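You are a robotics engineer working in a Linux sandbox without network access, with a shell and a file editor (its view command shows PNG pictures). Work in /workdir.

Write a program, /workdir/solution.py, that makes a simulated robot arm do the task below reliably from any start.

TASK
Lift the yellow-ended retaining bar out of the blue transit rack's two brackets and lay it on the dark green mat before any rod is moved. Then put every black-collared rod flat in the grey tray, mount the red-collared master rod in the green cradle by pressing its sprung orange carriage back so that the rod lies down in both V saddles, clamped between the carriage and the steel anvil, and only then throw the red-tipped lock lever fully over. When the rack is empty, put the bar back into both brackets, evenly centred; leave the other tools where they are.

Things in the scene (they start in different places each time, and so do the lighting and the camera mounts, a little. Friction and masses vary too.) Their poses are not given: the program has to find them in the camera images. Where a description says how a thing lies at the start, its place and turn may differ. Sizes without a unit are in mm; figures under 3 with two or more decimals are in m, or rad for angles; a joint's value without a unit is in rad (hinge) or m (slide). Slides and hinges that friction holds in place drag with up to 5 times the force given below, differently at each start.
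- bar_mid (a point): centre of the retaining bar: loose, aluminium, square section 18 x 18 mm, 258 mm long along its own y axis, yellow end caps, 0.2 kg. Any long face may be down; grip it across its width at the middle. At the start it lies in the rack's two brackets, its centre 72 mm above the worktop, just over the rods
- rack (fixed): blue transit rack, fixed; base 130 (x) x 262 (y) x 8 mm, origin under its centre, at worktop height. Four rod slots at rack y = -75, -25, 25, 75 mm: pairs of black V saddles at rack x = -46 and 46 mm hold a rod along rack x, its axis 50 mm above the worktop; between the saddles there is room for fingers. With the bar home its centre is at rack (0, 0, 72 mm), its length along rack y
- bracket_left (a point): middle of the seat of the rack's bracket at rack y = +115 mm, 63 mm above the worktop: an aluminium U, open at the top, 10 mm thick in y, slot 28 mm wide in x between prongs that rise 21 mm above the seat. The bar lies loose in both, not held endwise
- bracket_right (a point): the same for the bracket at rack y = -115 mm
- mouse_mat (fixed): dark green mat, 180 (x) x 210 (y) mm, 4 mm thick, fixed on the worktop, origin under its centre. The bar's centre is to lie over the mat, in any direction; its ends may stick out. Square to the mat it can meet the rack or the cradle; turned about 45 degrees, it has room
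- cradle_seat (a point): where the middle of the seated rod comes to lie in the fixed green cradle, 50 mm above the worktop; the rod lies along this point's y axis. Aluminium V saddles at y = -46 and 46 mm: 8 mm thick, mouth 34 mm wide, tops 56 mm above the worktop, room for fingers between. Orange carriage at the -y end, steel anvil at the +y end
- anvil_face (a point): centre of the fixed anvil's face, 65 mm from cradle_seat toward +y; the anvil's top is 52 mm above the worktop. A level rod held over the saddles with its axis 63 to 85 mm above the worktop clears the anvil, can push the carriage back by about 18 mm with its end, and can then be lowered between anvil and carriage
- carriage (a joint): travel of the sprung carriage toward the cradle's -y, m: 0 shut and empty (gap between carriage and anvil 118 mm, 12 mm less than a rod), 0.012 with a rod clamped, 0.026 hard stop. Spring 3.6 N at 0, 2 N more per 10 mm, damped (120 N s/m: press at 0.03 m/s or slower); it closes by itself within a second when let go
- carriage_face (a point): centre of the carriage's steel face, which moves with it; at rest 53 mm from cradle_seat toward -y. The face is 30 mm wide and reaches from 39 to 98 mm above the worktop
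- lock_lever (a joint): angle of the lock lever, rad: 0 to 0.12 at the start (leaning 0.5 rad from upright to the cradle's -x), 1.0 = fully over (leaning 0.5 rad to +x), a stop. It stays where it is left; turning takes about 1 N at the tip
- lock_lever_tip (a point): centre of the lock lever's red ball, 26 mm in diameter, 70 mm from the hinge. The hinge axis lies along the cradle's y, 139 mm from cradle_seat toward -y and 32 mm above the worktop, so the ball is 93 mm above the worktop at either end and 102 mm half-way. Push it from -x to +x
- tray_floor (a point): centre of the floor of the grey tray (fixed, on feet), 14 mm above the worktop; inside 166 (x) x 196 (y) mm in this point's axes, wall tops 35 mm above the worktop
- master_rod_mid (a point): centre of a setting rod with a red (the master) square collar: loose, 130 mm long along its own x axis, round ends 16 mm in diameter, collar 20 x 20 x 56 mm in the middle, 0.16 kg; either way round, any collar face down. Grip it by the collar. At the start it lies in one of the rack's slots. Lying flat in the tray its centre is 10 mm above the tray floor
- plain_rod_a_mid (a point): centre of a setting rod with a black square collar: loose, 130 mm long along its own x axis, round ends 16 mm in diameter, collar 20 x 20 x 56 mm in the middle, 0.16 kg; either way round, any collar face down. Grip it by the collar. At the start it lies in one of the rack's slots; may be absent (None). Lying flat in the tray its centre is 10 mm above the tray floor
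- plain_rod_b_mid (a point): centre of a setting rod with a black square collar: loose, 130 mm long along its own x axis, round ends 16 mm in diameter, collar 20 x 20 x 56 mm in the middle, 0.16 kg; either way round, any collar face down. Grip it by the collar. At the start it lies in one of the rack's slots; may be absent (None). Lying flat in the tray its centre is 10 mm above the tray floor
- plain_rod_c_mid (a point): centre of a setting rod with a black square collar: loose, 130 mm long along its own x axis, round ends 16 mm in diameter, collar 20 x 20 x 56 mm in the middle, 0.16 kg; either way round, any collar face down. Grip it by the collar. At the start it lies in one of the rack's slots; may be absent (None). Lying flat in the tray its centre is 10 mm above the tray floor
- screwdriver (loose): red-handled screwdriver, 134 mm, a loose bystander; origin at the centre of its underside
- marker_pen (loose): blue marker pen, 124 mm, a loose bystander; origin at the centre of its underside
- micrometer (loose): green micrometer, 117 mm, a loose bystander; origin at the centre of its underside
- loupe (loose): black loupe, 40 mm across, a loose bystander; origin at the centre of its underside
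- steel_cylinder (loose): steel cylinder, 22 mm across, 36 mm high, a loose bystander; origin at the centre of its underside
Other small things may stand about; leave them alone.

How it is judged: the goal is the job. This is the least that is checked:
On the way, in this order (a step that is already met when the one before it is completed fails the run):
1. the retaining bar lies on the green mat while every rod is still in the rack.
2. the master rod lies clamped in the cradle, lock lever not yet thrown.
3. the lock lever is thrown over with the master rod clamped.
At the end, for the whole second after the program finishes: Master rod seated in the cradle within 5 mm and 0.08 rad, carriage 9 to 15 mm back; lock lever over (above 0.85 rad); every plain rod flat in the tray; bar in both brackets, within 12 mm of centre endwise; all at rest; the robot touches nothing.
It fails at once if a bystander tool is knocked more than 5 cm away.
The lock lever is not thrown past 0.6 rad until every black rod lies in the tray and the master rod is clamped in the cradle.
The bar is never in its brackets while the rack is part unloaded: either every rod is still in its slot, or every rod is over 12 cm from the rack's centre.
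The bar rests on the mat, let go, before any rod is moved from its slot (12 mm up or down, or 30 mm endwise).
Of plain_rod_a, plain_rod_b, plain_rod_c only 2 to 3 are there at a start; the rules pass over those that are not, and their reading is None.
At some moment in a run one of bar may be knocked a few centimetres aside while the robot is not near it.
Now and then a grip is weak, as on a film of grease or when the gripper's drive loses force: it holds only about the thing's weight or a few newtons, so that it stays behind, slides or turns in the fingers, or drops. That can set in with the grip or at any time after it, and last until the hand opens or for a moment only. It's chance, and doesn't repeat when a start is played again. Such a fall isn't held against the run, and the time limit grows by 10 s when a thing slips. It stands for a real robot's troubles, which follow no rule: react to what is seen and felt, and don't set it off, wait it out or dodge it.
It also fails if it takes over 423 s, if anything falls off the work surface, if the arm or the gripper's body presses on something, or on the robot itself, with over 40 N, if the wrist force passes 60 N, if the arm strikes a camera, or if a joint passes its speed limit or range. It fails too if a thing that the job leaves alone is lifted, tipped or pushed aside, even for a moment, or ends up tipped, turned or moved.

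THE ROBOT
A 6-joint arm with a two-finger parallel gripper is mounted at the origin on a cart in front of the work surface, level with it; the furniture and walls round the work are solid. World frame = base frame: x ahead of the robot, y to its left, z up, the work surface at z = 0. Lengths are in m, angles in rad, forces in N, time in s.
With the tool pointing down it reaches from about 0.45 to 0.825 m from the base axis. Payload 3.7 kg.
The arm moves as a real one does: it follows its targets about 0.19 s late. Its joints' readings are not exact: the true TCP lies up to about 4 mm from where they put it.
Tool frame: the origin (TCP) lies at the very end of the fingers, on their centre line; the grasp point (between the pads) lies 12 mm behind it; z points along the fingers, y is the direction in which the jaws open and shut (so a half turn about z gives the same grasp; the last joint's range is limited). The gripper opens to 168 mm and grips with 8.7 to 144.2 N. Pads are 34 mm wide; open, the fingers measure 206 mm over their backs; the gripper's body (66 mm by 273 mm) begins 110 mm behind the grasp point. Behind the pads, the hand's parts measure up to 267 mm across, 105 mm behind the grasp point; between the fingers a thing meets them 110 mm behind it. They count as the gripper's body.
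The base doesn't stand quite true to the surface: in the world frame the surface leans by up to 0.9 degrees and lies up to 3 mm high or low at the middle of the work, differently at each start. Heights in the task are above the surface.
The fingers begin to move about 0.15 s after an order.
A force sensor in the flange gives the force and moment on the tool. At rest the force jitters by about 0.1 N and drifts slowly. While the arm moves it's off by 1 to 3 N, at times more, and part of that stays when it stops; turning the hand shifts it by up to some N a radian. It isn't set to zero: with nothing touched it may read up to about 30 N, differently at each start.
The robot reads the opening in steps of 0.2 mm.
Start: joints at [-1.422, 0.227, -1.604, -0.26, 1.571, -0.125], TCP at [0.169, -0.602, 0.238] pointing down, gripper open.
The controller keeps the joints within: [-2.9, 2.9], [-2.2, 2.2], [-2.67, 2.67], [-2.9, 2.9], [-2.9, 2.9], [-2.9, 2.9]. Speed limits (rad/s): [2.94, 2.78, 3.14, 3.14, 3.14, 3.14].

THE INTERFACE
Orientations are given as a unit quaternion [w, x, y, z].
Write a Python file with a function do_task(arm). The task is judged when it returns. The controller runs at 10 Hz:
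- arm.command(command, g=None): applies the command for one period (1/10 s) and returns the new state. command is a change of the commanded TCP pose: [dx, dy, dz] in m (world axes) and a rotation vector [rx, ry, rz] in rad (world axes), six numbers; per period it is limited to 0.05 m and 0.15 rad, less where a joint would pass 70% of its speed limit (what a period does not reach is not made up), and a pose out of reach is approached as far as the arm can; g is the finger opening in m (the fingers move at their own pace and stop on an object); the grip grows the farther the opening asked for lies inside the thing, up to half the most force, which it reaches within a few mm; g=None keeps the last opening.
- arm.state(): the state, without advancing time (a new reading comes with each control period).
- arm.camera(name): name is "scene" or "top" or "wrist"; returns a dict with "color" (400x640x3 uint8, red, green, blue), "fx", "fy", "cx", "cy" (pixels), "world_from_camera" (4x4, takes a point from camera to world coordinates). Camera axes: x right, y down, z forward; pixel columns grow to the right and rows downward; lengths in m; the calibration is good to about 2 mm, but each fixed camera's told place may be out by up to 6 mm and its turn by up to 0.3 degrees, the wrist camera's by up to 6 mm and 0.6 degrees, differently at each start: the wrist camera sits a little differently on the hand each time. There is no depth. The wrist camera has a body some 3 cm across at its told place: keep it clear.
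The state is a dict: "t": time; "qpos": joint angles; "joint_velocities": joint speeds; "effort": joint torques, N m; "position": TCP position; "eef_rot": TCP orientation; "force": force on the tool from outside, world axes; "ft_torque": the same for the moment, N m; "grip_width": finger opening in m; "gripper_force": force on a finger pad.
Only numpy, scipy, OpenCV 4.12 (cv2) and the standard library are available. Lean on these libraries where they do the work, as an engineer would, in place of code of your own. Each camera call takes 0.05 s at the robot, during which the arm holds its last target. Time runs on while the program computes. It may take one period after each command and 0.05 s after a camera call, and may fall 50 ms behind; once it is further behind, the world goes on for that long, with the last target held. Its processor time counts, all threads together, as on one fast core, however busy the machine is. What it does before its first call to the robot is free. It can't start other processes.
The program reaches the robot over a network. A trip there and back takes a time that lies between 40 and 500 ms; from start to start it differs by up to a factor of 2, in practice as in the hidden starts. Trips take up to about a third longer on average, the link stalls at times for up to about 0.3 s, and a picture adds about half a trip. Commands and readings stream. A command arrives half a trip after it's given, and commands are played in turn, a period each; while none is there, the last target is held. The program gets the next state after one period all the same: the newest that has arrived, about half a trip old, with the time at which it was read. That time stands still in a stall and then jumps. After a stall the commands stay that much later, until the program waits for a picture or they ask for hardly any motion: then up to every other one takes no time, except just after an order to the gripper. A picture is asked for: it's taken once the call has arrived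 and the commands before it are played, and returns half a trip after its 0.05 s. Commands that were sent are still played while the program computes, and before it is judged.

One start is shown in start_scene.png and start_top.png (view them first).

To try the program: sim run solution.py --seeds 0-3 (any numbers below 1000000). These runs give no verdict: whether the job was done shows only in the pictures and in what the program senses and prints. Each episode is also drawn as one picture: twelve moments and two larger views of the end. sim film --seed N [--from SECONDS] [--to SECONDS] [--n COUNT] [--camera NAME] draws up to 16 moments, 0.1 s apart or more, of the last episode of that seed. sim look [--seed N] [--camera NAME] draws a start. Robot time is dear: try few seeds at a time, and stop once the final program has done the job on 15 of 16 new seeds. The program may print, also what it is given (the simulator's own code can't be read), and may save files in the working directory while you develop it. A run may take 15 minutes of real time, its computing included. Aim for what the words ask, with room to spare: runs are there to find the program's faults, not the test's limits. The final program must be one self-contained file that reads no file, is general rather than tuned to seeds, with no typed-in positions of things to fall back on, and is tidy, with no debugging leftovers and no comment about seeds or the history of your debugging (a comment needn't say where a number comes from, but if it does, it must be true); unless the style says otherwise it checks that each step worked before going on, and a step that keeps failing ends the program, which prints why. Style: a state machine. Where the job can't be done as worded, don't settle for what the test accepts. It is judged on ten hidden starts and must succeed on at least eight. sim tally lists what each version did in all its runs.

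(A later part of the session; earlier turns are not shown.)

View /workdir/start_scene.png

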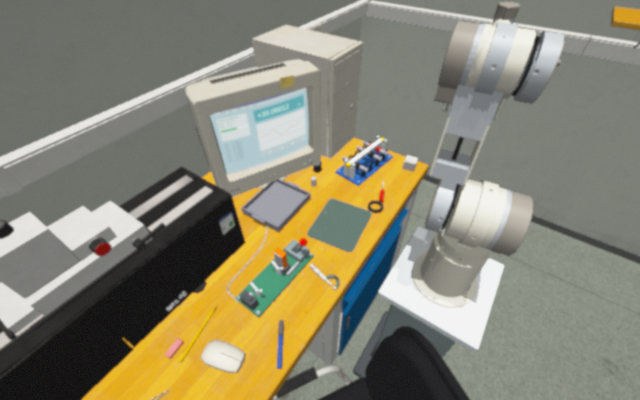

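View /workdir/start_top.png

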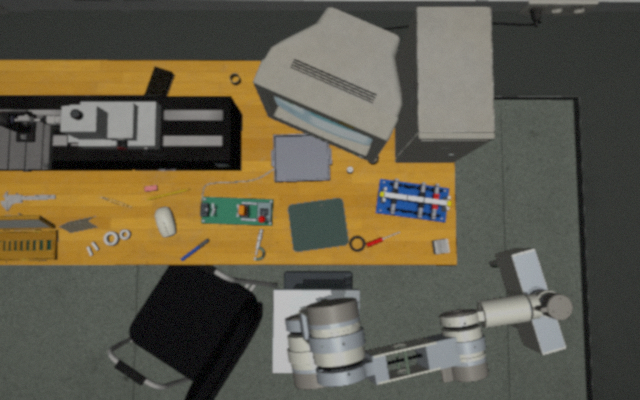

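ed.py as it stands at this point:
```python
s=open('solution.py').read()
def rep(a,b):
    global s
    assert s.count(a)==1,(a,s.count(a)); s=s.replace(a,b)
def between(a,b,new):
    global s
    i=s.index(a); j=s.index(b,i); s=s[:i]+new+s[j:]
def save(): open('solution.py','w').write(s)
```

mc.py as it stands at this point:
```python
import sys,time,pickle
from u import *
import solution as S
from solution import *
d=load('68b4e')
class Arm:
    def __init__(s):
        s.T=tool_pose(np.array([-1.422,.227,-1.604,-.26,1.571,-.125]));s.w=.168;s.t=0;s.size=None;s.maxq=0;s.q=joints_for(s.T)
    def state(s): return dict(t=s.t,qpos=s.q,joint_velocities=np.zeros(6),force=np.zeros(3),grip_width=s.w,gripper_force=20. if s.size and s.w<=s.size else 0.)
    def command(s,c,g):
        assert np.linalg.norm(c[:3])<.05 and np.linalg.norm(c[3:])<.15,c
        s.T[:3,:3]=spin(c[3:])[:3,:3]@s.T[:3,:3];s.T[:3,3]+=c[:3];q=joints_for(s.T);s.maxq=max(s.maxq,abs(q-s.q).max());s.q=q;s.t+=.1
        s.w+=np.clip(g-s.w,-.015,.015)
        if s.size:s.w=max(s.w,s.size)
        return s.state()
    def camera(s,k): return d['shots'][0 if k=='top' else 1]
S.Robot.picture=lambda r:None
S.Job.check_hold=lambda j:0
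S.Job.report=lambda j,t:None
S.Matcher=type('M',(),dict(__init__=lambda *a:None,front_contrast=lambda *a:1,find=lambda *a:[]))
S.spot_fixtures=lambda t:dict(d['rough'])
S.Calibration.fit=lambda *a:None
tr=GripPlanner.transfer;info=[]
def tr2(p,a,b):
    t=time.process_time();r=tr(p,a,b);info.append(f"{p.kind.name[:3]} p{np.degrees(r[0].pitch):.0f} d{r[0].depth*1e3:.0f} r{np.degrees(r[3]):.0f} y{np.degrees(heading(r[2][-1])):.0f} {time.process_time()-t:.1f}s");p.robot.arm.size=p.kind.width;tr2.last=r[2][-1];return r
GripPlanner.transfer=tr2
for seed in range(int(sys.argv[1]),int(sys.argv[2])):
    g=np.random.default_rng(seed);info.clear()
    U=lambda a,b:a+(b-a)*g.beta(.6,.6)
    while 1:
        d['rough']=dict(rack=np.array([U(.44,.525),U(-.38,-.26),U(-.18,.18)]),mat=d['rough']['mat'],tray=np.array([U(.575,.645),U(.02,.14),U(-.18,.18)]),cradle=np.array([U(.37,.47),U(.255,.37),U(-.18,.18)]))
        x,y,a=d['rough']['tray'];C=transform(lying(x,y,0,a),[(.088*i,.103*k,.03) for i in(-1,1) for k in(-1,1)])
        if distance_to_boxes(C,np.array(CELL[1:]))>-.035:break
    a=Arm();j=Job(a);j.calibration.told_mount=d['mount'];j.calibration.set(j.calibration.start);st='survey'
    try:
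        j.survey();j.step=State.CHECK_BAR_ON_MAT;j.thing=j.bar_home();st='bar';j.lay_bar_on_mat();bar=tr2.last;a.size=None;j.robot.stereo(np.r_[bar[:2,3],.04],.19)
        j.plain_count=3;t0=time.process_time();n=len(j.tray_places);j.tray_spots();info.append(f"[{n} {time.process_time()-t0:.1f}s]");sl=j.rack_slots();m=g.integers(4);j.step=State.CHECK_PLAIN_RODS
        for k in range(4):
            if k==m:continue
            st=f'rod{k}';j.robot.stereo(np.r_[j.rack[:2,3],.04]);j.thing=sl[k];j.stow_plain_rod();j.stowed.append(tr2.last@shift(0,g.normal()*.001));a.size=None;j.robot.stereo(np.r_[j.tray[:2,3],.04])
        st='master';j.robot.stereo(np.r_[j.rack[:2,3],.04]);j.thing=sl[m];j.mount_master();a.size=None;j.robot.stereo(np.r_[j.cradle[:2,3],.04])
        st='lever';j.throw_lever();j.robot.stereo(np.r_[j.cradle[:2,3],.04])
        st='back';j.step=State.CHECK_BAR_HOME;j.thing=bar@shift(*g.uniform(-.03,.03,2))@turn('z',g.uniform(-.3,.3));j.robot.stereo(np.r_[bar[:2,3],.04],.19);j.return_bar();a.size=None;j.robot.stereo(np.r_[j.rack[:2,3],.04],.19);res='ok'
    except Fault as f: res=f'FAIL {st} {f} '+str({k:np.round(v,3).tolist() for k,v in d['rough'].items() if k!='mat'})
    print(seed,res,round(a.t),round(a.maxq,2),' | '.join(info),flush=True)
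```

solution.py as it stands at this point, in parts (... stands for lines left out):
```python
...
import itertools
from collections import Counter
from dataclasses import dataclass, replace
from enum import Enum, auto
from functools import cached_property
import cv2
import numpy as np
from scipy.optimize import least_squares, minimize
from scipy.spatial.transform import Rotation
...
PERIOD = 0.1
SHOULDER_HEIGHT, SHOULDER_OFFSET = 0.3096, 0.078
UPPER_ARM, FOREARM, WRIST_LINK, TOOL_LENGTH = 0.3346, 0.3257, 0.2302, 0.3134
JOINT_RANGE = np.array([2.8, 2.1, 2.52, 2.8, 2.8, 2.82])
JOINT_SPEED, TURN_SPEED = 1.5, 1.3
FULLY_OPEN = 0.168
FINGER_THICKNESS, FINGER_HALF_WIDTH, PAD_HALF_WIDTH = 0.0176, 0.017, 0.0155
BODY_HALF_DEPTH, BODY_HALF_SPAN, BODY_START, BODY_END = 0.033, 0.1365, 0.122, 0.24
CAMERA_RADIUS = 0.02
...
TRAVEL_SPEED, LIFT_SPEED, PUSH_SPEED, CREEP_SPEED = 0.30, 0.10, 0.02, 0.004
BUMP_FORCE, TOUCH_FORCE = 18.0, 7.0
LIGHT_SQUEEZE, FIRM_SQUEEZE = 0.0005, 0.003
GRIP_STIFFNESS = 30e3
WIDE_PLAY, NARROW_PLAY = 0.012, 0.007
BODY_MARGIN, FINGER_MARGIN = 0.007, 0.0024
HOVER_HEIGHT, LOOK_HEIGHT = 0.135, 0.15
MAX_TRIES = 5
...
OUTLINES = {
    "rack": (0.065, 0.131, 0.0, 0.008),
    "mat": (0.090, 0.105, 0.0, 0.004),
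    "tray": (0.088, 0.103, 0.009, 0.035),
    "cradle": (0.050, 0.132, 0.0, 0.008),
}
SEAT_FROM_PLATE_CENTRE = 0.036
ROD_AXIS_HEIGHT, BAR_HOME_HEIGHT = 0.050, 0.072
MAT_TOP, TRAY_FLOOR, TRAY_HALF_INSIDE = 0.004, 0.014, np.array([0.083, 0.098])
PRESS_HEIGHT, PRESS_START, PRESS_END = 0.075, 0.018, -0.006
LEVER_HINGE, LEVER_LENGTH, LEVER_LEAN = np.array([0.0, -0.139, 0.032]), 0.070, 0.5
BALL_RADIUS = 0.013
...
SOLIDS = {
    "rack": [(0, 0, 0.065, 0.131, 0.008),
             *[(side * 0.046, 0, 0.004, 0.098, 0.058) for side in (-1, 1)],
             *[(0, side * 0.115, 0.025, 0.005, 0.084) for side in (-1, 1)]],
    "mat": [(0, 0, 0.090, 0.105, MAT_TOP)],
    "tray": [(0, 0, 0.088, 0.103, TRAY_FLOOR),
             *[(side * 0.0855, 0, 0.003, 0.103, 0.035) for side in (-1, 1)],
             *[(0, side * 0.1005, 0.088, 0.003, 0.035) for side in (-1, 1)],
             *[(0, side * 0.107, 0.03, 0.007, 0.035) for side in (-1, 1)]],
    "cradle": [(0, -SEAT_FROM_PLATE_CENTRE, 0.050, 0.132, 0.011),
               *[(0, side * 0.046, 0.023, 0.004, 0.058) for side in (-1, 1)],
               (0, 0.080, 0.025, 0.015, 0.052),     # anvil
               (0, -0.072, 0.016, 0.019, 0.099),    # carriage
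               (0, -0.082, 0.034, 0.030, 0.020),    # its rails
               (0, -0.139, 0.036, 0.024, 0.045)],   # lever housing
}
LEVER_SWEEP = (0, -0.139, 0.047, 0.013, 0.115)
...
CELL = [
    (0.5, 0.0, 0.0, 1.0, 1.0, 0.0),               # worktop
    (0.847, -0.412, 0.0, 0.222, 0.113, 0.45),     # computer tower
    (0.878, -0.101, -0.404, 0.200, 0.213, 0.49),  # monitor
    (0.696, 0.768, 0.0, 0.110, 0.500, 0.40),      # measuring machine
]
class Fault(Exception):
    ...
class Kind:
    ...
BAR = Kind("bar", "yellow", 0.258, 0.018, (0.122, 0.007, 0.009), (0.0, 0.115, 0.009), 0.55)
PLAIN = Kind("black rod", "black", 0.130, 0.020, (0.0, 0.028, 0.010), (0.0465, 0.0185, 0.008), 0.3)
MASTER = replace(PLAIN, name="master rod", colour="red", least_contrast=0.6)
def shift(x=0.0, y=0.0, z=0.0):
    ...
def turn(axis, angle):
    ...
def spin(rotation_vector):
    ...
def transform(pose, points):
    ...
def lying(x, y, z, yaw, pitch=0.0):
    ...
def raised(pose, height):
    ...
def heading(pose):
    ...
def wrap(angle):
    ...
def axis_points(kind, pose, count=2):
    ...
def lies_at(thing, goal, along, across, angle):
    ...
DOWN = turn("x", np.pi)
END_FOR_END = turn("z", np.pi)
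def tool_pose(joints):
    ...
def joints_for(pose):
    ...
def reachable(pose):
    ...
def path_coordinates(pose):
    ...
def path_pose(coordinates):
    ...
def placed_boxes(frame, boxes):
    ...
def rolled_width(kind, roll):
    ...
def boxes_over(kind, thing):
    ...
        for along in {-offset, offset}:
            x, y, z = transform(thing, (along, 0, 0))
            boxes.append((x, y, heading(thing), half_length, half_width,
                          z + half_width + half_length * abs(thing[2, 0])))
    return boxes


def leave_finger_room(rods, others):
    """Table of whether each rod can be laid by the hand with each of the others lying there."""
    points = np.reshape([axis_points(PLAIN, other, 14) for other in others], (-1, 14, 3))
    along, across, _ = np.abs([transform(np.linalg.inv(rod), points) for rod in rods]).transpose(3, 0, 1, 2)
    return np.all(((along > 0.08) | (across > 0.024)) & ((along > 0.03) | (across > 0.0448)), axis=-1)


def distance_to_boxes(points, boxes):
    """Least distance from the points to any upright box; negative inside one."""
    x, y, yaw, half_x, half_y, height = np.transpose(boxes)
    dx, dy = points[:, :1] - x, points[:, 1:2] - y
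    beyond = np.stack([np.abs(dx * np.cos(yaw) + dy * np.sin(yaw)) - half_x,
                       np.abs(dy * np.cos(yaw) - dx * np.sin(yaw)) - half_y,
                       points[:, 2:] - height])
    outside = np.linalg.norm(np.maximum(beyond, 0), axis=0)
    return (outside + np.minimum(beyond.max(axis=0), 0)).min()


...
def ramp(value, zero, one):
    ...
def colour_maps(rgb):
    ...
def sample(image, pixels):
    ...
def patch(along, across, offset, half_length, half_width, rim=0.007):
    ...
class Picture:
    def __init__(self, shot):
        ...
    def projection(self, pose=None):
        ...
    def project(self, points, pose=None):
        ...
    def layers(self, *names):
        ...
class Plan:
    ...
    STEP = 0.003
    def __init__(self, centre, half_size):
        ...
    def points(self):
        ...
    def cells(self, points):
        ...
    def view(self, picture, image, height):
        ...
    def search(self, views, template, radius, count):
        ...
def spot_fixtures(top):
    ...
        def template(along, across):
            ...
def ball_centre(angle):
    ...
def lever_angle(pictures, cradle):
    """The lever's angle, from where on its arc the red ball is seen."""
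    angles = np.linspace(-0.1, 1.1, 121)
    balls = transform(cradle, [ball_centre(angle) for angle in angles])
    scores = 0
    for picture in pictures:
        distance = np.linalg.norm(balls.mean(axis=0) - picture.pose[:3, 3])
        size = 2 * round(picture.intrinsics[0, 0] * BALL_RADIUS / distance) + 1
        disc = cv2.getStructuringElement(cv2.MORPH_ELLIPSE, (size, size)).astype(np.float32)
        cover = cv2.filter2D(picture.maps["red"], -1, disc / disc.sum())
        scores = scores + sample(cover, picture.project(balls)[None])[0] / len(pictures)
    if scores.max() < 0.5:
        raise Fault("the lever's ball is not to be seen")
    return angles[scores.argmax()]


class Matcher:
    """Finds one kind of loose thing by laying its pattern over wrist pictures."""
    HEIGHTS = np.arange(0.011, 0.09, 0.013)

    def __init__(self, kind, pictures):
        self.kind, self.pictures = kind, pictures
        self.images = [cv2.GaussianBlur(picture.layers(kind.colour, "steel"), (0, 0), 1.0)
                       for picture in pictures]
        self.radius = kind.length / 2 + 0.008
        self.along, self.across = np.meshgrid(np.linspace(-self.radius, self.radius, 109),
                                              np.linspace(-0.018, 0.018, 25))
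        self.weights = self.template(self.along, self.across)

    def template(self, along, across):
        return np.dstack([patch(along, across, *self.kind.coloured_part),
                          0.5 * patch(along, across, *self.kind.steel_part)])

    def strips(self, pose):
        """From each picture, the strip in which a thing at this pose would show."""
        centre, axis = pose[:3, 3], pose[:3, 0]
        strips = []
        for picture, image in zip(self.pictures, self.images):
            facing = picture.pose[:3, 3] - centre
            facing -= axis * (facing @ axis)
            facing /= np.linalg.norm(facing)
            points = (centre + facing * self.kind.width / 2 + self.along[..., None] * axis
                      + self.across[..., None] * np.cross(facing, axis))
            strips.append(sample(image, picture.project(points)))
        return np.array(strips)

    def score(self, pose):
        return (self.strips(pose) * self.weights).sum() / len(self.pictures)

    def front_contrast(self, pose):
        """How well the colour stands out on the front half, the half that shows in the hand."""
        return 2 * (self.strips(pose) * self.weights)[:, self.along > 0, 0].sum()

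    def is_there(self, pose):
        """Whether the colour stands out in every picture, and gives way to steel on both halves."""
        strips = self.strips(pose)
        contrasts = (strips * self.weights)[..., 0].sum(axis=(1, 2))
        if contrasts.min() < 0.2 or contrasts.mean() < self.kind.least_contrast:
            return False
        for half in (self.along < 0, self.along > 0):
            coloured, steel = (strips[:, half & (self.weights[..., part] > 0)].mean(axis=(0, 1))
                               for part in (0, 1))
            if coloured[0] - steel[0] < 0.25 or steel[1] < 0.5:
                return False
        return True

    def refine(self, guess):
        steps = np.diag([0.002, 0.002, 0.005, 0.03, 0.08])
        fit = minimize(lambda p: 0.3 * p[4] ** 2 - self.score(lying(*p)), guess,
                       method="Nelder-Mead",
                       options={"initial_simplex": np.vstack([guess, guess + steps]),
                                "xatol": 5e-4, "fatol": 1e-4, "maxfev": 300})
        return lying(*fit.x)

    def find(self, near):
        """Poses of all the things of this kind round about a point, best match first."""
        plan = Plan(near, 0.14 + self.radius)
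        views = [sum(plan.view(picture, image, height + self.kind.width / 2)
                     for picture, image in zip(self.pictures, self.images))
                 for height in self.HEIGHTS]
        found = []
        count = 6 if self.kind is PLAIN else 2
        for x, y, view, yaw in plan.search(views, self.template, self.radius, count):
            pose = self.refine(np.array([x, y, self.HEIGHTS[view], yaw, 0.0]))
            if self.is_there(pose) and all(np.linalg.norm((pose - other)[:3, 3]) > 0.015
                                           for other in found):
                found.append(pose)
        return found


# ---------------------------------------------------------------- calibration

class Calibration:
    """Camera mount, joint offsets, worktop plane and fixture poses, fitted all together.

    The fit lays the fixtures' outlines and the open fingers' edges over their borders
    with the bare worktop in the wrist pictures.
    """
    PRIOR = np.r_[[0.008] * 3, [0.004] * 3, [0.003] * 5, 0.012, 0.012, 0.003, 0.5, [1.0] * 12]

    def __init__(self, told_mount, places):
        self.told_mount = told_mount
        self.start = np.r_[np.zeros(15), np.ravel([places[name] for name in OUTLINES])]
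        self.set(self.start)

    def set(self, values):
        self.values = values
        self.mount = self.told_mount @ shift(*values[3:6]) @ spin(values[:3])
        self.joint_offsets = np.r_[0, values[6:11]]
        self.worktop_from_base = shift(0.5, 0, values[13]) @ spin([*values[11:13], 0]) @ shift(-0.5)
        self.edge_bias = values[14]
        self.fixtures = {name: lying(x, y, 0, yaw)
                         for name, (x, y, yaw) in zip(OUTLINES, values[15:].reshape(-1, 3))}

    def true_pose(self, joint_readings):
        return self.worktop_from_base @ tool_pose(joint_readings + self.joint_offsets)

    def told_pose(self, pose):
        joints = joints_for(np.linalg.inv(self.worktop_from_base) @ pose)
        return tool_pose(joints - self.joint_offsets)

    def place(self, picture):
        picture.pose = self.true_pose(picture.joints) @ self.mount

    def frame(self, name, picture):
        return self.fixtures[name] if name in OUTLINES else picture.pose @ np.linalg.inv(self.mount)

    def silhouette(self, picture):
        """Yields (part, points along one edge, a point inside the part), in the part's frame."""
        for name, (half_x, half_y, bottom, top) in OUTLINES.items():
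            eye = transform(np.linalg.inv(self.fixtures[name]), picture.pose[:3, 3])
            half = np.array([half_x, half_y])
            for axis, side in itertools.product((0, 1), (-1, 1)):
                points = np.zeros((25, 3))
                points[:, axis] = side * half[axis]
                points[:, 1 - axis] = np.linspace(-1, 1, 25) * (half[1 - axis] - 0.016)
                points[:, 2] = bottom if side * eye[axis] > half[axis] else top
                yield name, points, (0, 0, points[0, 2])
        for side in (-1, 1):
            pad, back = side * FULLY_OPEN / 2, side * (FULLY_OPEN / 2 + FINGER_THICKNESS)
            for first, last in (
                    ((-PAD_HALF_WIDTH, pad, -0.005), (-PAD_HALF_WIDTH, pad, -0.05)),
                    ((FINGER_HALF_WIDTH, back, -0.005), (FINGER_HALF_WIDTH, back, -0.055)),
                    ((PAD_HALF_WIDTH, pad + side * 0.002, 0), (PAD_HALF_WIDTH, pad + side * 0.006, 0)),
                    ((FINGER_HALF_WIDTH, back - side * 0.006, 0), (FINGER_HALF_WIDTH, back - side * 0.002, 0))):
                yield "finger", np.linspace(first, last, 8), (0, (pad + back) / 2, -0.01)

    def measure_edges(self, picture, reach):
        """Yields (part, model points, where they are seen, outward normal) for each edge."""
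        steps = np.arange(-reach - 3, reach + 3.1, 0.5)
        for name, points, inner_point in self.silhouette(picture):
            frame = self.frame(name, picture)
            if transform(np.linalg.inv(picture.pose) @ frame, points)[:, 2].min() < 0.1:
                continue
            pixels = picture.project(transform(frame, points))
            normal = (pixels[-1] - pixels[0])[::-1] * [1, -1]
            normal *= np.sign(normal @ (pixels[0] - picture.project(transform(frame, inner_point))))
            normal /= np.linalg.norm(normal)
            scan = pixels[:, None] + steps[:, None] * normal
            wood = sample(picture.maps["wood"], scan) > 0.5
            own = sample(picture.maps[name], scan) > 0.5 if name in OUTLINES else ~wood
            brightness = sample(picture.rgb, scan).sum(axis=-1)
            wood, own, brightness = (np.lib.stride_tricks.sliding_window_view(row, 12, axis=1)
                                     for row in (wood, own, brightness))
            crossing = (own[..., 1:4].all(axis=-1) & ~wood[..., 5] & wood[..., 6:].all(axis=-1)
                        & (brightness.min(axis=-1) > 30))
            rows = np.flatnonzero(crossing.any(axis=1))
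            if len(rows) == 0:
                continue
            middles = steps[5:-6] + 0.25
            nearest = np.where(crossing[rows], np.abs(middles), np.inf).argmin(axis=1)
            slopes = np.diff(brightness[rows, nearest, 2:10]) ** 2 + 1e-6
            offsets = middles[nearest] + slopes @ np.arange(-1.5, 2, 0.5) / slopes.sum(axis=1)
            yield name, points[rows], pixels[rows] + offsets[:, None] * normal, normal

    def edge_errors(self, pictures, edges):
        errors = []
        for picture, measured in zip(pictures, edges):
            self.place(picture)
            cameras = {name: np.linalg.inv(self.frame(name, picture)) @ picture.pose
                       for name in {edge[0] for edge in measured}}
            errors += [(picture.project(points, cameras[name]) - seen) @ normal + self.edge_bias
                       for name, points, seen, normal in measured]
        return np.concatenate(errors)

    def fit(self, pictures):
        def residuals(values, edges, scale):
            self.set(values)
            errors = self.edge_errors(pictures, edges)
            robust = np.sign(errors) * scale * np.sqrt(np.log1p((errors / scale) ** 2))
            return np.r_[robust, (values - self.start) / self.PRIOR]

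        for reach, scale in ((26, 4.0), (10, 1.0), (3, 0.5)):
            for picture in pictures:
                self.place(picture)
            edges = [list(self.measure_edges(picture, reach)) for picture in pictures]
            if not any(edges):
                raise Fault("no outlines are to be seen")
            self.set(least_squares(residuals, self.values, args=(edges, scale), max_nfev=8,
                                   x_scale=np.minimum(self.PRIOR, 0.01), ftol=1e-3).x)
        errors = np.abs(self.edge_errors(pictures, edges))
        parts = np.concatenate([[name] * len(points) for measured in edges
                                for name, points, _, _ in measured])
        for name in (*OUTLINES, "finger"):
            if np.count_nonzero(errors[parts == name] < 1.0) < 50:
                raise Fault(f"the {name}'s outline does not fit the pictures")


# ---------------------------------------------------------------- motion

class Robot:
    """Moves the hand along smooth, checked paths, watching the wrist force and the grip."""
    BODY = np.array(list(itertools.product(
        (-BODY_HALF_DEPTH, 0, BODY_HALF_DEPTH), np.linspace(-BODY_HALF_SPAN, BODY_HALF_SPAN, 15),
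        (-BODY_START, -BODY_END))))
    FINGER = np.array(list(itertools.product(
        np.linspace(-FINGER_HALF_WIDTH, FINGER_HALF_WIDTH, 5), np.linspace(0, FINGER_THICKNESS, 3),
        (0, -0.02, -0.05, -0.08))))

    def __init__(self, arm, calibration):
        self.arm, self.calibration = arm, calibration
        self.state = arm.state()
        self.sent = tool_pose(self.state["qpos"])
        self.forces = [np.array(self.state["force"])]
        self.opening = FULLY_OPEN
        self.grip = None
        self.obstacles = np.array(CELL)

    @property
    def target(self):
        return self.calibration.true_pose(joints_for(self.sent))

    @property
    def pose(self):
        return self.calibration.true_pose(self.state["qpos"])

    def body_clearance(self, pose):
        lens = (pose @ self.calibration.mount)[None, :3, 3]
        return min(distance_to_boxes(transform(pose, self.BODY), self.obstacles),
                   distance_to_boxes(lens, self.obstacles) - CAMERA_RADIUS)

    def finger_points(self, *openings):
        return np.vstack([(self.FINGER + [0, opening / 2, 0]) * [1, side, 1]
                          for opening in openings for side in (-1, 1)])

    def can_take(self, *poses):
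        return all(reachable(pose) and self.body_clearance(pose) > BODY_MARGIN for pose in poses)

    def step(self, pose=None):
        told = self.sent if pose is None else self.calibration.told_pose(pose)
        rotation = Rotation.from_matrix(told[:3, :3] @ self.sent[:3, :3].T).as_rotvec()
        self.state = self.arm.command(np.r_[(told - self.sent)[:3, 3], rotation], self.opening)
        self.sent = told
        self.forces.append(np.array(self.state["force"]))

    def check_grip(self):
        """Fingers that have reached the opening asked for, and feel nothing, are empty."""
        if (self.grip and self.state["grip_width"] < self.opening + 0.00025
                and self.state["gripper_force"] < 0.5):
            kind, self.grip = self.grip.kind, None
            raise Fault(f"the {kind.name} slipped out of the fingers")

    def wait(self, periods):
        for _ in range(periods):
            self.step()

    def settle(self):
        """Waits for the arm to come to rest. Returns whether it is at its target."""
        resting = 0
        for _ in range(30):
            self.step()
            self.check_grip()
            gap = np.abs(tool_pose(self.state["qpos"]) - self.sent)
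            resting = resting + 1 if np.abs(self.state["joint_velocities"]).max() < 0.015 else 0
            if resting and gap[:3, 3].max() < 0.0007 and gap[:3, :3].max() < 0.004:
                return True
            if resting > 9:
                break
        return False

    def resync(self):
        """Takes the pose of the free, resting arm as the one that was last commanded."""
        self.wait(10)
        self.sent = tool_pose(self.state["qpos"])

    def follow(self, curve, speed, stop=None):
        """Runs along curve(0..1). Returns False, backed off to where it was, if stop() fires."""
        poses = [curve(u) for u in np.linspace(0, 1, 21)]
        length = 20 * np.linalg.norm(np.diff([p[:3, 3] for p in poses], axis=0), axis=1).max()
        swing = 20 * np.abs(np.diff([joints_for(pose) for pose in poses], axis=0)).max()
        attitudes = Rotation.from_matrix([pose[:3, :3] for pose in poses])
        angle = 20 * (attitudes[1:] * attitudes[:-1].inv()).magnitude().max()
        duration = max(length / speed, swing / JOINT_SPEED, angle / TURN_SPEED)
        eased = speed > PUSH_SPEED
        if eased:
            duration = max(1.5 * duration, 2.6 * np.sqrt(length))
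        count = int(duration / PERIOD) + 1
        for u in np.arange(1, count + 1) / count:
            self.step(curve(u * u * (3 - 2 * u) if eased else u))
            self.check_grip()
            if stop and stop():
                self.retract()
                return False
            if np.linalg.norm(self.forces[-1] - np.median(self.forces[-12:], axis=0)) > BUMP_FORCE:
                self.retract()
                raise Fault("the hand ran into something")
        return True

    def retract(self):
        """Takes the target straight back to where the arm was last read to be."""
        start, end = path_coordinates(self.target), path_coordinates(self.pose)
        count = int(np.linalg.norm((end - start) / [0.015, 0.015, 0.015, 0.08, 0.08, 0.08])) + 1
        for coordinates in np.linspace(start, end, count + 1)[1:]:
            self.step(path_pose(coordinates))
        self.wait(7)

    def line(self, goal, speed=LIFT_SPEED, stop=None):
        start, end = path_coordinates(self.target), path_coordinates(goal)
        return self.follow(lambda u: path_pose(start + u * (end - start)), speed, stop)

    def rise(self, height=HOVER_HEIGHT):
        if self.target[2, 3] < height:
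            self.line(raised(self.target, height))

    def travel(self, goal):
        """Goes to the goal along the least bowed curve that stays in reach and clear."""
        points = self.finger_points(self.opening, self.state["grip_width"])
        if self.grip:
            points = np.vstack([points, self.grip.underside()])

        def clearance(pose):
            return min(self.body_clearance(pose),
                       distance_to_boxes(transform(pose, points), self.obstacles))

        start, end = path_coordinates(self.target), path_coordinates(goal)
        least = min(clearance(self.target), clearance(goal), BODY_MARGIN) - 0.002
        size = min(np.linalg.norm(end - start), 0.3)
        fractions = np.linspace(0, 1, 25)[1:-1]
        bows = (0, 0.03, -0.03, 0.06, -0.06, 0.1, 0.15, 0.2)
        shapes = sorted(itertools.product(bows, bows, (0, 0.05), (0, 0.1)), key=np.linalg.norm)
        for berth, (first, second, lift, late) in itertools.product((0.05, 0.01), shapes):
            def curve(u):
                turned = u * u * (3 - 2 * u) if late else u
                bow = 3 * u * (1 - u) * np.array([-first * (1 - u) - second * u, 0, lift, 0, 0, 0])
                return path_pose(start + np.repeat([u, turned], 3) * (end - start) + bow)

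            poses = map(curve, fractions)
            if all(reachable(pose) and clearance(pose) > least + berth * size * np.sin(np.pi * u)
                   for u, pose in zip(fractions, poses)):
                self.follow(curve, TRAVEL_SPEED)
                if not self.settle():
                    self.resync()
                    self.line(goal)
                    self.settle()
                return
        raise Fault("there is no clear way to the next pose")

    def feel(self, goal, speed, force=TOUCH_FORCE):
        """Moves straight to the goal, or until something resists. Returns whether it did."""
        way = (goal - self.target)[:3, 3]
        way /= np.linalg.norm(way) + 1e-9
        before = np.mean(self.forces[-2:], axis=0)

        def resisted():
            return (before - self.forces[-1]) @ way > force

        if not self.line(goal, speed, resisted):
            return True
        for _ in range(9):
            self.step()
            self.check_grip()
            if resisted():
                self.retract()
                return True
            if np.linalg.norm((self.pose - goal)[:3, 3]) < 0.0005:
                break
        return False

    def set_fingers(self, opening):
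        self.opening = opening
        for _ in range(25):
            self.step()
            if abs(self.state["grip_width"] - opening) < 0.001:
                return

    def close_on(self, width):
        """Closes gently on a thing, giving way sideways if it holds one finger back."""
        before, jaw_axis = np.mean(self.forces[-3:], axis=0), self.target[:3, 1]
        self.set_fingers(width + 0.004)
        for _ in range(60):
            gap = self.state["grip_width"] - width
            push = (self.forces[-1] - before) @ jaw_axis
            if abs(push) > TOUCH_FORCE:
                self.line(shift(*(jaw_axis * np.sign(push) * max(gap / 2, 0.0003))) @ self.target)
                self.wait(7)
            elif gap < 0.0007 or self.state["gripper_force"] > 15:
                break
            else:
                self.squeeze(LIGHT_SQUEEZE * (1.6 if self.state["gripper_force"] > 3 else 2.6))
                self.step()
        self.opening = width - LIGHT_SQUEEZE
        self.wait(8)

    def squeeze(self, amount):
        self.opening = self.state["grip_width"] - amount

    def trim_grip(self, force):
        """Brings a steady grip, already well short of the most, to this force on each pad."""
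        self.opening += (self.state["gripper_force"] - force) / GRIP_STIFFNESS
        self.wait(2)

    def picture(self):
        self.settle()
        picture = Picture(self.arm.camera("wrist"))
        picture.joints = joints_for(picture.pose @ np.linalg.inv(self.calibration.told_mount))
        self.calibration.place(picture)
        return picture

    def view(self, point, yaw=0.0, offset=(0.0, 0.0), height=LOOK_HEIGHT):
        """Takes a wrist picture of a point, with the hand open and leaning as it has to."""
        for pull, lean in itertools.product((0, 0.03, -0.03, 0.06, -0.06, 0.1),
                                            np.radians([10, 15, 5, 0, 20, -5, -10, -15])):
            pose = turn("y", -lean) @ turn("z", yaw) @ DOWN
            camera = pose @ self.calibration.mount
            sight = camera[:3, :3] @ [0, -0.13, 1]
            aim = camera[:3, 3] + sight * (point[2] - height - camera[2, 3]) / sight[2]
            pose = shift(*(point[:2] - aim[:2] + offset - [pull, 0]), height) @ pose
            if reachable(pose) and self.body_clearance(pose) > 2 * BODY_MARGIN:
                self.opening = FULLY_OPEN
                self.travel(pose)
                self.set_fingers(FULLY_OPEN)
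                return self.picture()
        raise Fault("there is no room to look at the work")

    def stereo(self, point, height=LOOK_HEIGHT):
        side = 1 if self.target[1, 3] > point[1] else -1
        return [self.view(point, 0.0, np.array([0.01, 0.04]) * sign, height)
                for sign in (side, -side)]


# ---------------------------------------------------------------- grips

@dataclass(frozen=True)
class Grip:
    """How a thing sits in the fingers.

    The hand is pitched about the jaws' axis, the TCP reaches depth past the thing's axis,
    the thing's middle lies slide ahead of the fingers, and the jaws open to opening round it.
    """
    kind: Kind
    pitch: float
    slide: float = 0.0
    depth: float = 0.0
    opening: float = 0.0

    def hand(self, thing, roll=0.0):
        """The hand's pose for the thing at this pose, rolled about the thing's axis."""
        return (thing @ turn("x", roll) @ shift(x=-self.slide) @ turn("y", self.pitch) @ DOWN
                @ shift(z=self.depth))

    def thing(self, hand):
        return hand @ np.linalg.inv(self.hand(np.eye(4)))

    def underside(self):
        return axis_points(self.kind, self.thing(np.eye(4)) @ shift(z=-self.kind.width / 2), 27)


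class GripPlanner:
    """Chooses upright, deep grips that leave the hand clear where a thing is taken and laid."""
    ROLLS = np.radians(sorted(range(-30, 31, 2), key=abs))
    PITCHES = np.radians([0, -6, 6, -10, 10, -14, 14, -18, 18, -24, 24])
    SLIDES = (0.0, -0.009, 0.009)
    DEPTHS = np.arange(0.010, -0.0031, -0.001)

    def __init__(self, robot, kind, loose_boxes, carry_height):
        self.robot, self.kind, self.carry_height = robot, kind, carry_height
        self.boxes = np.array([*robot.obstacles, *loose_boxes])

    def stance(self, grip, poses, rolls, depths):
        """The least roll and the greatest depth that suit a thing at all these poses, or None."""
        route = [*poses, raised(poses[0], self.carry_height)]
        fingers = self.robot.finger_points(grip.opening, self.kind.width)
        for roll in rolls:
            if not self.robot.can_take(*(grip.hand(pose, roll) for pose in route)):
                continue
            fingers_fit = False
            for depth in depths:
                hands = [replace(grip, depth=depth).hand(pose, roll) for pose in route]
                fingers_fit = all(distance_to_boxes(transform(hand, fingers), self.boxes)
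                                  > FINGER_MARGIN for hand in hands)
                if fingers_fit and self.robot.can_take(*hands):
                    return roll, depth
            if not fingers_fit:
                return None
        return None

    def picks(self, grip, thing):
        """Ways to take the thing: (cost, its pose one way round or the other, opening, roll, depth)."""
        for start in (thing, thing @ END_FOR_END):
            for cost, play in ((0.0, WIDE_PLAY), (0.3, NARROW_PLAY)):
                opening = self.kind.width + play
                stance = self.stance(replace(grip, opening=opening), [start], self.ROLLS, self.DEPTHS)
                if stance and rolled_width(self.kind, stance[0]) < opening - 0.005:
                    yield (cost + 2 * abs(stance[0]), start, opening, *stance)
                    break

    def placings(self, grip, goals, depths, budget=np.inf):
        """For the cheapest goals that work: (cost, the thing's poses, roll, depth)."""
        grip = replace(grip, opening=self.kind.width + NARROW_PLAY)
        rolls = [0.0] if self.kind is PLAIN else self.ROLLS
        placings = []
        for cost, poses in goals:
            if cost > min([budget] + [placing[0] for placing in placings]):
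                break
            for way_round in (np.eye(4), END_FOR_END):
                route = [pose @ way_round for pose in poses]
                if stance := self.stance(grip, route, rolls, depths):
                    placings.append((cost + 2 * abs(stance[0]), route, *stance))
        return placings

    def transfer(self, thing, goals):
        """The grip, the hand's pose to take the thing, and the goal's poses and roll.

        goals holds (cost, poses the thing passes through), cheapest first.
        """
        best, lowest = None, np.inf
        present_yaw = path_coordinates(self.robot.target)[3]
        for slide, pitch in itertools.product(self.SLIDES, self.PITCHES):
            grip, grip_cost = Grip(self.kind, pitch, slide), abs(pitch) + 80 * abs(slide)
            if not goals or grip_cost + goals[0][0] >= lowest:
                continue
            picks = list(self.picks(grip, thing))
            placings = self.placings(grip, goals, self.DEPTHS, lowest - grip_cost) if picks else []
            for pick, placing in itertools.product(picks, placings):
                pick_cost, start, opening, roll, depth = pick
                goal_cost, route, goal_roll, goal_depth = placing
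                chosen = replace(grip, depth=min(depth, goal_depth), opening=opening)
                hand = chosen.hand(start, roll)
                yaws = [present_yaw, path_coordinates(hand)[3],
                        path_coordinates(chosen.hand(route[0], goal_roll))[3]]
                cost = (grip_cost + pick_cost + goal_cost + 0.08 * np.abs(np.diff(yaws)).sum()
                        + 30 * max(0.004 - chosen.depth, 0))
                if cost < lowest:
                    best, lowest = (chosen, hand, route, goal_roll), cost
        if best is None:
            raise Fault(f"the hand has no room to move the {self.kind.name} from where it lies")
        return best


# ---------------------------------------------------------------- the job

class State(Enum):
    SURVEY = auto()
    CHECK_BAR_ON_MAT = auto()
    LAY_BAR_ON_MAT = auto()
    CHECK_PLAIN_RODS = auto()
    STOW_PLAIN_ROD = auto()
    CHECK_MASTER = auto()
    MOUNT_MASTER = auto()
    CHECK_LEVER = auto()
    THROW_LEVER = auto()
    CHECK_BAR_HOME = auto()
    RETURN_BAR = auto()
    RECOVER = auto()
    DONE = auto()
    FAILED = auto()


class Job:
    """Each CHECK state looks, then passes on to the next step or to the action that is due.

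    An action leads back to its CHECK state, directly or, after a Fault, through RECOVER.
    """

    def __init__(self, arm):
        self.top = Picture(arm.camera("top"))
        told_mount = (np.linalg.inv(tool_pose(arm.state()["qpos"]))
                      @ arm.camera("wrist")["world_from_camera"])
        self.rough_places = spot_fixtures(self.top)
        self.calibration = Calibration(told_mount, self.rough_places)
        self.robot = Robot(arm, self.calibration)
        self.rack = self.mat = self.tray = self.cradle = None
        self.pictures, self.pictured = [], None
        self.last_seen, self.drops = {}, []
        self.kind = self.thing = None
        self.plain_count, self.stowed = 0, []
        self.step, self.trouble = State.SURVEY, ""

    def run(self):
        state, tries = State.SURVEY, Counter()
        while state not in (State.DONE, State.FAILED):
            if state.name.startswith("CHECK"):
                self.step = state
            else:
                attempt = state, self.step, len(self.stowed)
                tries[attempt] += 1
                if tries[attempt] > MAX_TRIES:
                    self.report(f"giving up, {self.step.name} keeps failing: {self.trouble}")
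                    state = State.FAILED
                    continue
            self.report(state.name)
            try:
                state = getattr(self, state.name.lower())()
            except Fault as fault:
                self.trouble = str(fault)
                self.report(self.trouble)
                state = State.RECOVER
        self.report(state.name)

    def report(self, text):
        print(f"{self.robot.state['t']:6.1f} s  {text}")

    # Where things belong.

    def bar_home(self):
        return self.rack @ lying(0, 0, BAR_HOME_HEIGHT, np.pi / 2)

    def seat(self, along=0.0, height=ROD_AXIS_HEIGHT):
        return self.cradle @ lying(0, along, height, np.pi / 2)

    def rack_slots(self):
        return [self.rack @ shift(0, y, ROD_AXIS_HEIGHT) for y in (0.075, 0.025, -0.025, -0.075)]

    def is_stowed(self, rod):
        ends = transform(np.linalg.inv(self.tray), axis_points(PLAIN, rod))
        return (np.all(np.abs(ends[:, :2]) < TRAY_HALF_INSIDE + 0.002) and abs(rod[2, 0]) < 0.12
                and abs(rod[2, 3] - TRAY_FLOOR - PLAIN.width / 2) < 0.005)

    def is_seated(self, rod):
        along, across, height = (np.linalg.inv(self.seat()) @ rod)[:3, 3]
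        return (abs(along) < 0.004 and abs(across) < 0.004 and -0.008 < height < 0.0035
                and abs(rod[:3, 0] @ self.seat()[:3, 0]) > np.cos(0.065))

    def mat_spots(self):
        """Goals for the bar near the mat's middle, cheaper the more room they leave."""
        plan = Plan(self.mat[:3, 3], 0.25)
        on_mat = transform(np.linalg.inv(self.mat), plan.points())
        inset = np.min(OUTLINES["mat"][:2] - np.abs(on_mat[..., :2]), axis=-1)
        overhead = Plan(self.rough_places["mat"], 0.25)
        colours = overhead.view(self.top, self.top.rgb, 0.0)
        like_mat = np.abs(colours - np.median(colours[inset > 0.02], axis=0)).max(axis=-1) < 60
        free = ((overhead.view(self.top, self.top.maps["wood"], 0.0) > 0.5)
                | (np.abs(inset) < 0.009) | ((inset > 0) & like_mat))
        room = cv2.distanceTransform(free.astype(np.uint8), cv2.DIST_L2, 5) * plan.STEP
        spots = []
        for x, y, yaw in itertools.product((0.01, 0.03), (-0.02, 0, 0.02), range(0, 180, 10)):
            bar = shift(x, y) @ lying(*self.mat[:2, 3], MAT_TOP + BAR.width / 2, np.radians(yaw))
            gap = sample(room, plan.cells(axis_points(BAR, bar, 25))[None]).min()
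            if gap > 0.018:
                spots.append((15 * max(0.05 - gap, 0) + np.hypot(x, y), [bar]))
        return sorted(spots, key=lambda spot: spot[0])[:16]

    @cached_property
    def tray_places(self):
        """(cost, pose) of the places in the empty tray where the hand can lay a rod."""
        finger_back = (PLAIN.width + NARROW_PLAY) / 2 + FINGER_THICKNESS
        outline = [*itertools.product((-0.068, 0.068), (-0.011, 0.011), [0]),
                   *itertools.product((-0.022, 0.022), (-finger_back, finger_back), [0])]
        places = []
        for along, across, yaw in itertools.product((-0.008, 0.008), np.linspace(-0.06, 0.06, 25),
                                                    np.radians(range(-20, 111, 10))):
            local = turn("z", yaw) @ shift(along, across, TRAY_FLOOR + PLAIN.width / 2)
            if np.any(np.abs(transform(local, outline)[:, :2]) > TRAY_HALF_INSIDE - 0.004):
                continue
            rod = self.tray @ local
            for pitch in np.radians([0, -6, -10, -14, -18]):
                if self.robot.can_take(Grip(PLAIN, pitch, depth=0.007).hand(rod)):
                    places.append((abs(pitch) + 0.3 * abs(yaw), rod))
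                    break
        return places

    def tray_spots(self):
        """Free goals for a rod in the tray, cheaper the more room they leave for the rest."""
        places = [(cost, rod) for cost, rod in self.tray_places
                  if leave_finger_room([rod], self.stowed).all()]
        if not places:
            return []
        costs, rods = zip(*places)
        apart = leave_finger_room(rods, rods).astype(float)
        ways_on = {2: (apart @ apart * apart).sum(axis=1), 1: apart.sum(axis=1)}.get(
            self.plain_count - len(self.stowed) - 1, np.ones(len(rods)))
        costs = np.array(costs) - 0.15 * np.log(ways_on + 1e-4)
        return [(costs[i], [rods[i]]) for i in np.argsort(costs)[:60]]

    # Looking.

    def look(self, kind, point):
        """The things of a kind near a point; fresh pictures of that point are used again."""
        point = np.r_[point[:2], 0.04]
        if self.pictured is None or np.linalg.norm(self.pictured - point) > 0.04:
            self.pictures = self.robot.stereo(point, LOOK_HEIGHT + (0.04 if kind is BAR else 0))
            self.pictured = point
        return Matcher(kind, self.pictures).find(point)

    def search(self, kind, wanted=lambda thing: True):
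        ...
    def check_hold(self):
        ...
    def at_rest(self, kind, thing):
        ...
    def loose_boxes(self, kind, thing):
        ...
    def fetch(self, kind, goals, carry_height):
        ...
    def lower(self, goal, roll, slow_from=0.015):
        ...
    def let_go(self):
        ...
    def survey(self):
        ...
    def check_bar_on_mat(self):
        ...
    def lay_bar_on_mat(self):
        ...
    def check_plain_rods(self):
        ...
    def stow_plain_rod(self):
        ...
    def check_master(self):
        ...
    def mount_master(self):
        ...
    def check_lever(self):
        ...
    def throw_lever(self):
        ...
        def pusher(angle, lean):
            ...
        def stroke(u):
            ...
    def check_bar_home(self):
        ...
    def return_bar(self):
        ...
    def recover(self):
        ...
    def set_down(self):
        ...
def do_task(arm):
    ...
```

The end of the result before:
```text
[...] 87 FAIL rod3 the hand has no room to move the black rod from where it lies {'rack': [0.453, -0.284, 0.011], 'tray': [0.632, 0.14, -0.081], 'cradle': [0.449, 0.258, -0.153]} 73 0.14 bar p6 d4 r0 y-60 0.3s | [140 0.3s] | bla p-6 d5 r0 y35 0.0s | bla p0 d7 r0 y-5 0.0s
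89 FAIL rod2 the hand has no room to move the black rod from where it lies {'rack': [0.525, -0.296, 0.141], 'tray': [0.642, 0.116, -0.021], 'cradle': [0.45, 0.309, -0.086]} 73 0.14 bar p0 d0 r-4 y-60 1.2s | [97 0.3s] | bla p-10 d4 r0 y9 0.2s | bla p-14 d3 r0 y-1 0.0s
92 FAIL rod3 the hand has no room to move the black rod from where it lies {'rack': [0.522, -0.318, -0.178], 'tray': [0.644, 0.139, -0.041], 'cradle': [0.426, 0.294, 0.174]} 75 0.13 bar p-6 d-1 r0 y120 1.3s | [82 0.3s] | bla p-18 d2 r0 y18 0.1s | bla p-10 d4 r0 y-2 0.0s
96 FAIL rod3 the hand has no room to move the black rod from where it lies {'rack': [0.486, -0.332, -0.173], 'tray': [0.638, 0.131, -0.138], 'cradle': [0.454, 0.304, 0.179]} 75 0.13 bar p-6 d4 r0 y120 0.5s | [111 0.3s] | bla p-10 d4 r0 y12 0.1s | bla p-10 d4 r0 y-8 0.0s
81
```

```bash
cd /workdir; python3 - <<'E'
from ed import *
between('def leave_finger_room','def distance_to_boxes','''def spacing(rods, others):
    """Tables of the sideways gap from each rod's axis to each other's: overall, and at its collar."""
    points = np.reshape([axis_points(PLAIN, other, 14) for other in others], (-1, 14, 3))
    local = np.abs([transform(np.linalg.inv(rod), points) for rod in rods])
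    return [np.where(local[..., 0] < half_length, local[..., 1], 1.0).min(axis=-1)
            for half_length in (0.08, 0.03)]


''')
between('    def tray_spots','    # Looking.','''    def tray_spots(self):
        """Free goals for a rod in the tray, cheaper the more room they leave for the rest.

        Where the fingers have no room beside a neighbour, the rod is let go from just above it.
        """
        if not self.tray_places:
            return []
        costs, rods = map(np.array, zip(*self.tray_places))
        rod_gap, finger_gap = (gaps.min(axis=1, initial=1.0) for gaps in spacing(rods, self.stowed))
        free = (rod_gap > 0.024) & (finger_gap > 0.0445)
        rod_gaps, finger_gaps = spacing(rods, rods)
        apart = 1.0 * ((rod_gaps > 0.027) & (finger_gaps > 0.048) & free & free[:, None])
        ways_on = {2: (apart @ apart * apart).sum(axis=1), 1: apart.sum(axis=1)}.get(
            self.plain_count - len(self.stowed) - 1, 1.0)
        costs += np.where(free, -0.15 * np.log(ways_on + 1e-3), 5 - 20 * np.minimum(finger_gap, 0.05))
        return [(costs[i], [rods[i] if free[i] else shift(z=PLAIN.width) @ rods[i]])
                for i in np.argsort(costs) if rod_gap[i] > 0.024]

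''')
save()
E
cat >> mc.py <<'E'
E
sed -i 's/^for seed in range(int(sys.argv\[1\]),int(sys.argv\[2\])):/tv=Robot.travel\ndef tv2(r,g):\n    try: tv(r,g)\n    except Fault: print("   way",path_coordinates(r.target),path_coordinates(g),r.body_clearance(r.target),r.body_clearance(g),r.grip is not None);raise\nRobot.travel=tv2\n&/' mc.py
export OMP_NUM_THREADS=1; for k in 0 1 2 3; do python3 mc.py $((k*25)) $((k*25+25)) > mc$k.txt 2>&1 & done; wait; grep -hv " ok " mc?.txt; cat mc?.txt | grep -c ok; grep -h "^\(0\|1\|34\|92\) " mc?.txt
```

```text
   way [ 0.5207 -0.2635  0.13    0.0152 -0.     -0.    ] [ 0.469   0.3353  0.1302  1.5638 -0.0015 -0.2094] 0.007821001798955608 0.008612918190775684 True
18 FAIL master there is no clear way to the next pose {'rack': [0.522, -0.338, 0.015], 'tray': [0.593, 0.136, -0.15], 'cradle': [0.467, 0.281, -0.007]} 101 0.14 bar p0 d1 r-4 y-60 1.4s | [297 0.2s] | bla p-6 d5 r0 y-9 0.0s | bla p-6 d5 r0 y-9 0.0s | bla p-6 d5 r0 y21 0.2s | mas p0 d10 r-12 y90 0.4s
   way [ 0.5195 -0.2782  0.105   0.1769 -0.     -0.    ] [ 0.593   0.1123  0.105   0.1486 -0.     -0.    ] 0.008812826530418056 0.01584280731460863 True
31 FAIL rod1 there is no clear way to the next pose {'rack': [0.524, -0.303, 0.177], 'tray': [0.583, 0.126, 0.149], 'cradle': [0.418, 0.255, 0.01]} 59 0.14 bar p0 d0 r-4 y-60 1.3s | [384 0.2s] | bla p-6 d5 r0 y9 0.1s | bla p0 d7 r0 y9 0.0s
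34 FAIL rod3 the hand has no room to move the black rod from where it lies {'rack': [0.44, -0.361, -0.069], 'tray': [0.639, 0.136, -0.139], 'cradle': [0.423, 0.275, -0.18]} 76 0.13 bar p-6 d4 r0 y120 0.4s | [110 0.3s] | bla p0 d7 r0 y2 0.1s | bla p-6 d5 r0 y-8 0.0s
45 FAIL rod3 the hand has no room to move the black rod from where it lies {'rack': [0.485, -0.34, -0.07], 'tray': [0.619, 0.138, -0.103], 'cradle': [0.469, 0.336, 0.112]} 75 0.13 bar p-6 d4 r0 y120 0.5s | [190 0.2s] | bla p0 d7 r0 y-6 0.2s | bla p0 d7 r0 y34 0.0s
65 FAIL rod3 the hand has no room to move the black rod from where it lies {'rack': [0.442, -0.297, 0.165], 'tray': [0.644, 0.138, -0.107], 'cradle': [0.431, 0.269, 0.004]} 73 0.14 bar p6 d4 r0 y-60 0.4s | [89 0.3s] | bla p-6 d5 r0 y-6 0.0s | bla p-6 d5 r0 y44 0.0s
76 FAIL rod3 the hand has no room to move the black rod from where it lies {'rack': [0.448, -0.341, 0.137], 'tray': [0.614, 0.14, -0.167], 'cradle': [0.446, 0.312, -0.155]} 74 0.14 bar p6 d4 r0 y-60 0.4s | [213 0.2s] | bla p0 d7 r0 y-10 0.0s | bla p0 d7 r0 y30 0.0s
   way [ 0.6487  0.1225  0.135   0.0981  0.0103 -0.1042] [ 0.5666  0.151   0.15   -0.     -0.     -0.3491] 0.007729210013365906 0.03010217318590501 False
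80 FAIL rod1 there is no clear way to the next pose {'rack': [0.525, -0.379, 0.12], 'tray': [0.64, 0.122, 0.098], 'cradle': [0.447, 0.309, -0.121]} 50 0.14 bar p0 d0 r-4 y-60 1.4s | [105 0.3s] | bla p-6 d5 r0 y6 0.0s
81 FAIL rod3 the hand has no room to move the black rod from where it lies {'rack': [0.524, -0.26, 0.15], 'tray': [0.642, 0.125, -0.027], 'cradle': [0.465, 0.275, -0.164]} 72 0.13 bar p6 d-1 r0 y-60 1.3s | [95 0.3s] | bla p0 d7 r0 y8 0.2s | bla p-10 d4 r0 y-2 0.0s
   way [ 0.5207 -0.2626  0.13    0.0477  0.0349  0.0017] [ 0.4196  0.4157  0.13   -1.395  -0.      0.    ] 0.011170725434337826 0.026213335322029505 True
83 FAIL master there is no clear way to the next pose {'rack': [0.522, -0.288, 0.048], 'tray': [0.597, 0.073, 0.078], 'cradle': [0.429, 0.363, 0.176]} 97 0.14 bar p0 d1 r-4 y-60 1.3s | [264 0.2s] | bla p-6 d5 r0 y4 0.2s | bla p-6 d5 r0 y4 0.0s | bla p-10 d4 r0 y4 0.2s | mas p0 d10 r0 y-80 0.0s
89 FAIL rod2 the hand has no room to move the black rod from where it lies {'rack': [0.525, -0.296, 0.141], 'tray': [0.642, 0.116, -0.021], 'cradle': [0.45, 0.309, -0.086]} 73 0.14 bar p0 d0 r-4 y-60 1.4s | [97 0.3s] | bla p-6 d5 r0 y9 0.2s | bla p-10 d4 r0 y-1 0.0s
   way [ 0.5357 -0.2434  0.13   -0.178   0.0344 -0.0062] [ 0.4171  0.3474  0.13   -1.3967 -0.      0.    ] 0.008102946561203351 0.028785859831952462 True
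92 FAIL master there is no clear way to the next pose {'rack': [0.522, -0.318, -0.178], 'tray': [0.644, 0.139, -0.041], 'cradle': [0.426, 0.294, 0.174]} 102 0.13 bar p-6 d-1 r0 y120 1.3s | [82 0.3s] | bla p-10 d4 r0 y8 0.0s | bla p-10 d4 r0 y38 0.1s | bla p-6 d5 r0 y-2 0.1s | mas p0 d10 r0 y-80 0.2s
96 FAIL rod3 the hand has no room to move the black rod from where it lies {'rack': [0.486, -0.332, -0.173], 'tray': [0.638, 0.131, -0.138], 'cradle': [0.454, 0.304, 0.179]} 75 0.13 bar p-6 d4 r0 y120 0.5s | [111 0.3s] | bla p0 d7 r0 y2 0.1s | bla p-6 d5 r0 y-8 0.0s
88
0 ok 156 0.14 bar p0 d3 r-4 y-60 0.7s | [86 0.3s] | bla p-18 d2 r0 y17 0.2s | bla p-18 d2 r0 y27 0.1s | bla p-6 d7 r0 y-3 0.1s | mas p-6 d10 r0 y94 0.0s | bar p0 d4 r14 y-80 0.2s
1 ok 158 0.14 bar p6 d4 r0 y-60 0.4s | [114 0.3s] | bla p-6 d5 r0 y-6 0.0s | bla p-10 d4 r0 y-6 0.0s | bla p-6 d5 r0 y-6 0.1s | mas p0 d10 r0 y88 0.1s | bar p0 d6 r0 y-85 0.0s
34 FAIL rod3 the hand has no room to move the black rod from where it lies {'rack': [0.44, -0.361, -0.069], 'tray': [0.639, 0.136, -0.139], 'cradle': [0.423, 0.275, -0.18]} 76 0.13 bar p-6 d4 r0 y120 0.4s | [110 0.3s] | bla p0 d7 r0 y2 0.1s | bla p-6 d5 r0 y-8 0.0s
92 FAIL master there is no clear way to the next pose {'rack': [0.522, -0.318, -0.178], 'tray': [0.644, 0.139, -0.041], 'cradle': [0.426, 0.294, 0.174]} 102 0.13 bar p-6 d-1 r0 y120 1.3s | [82 0.3s] | bla p-10 d4 r0 y8 0.0s | bla p-10 d4 r0 y38 0.1s | bla p-6 d5 r0 y-2 0.1s | mas p0 d10 r0 y-80 0.2s
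```

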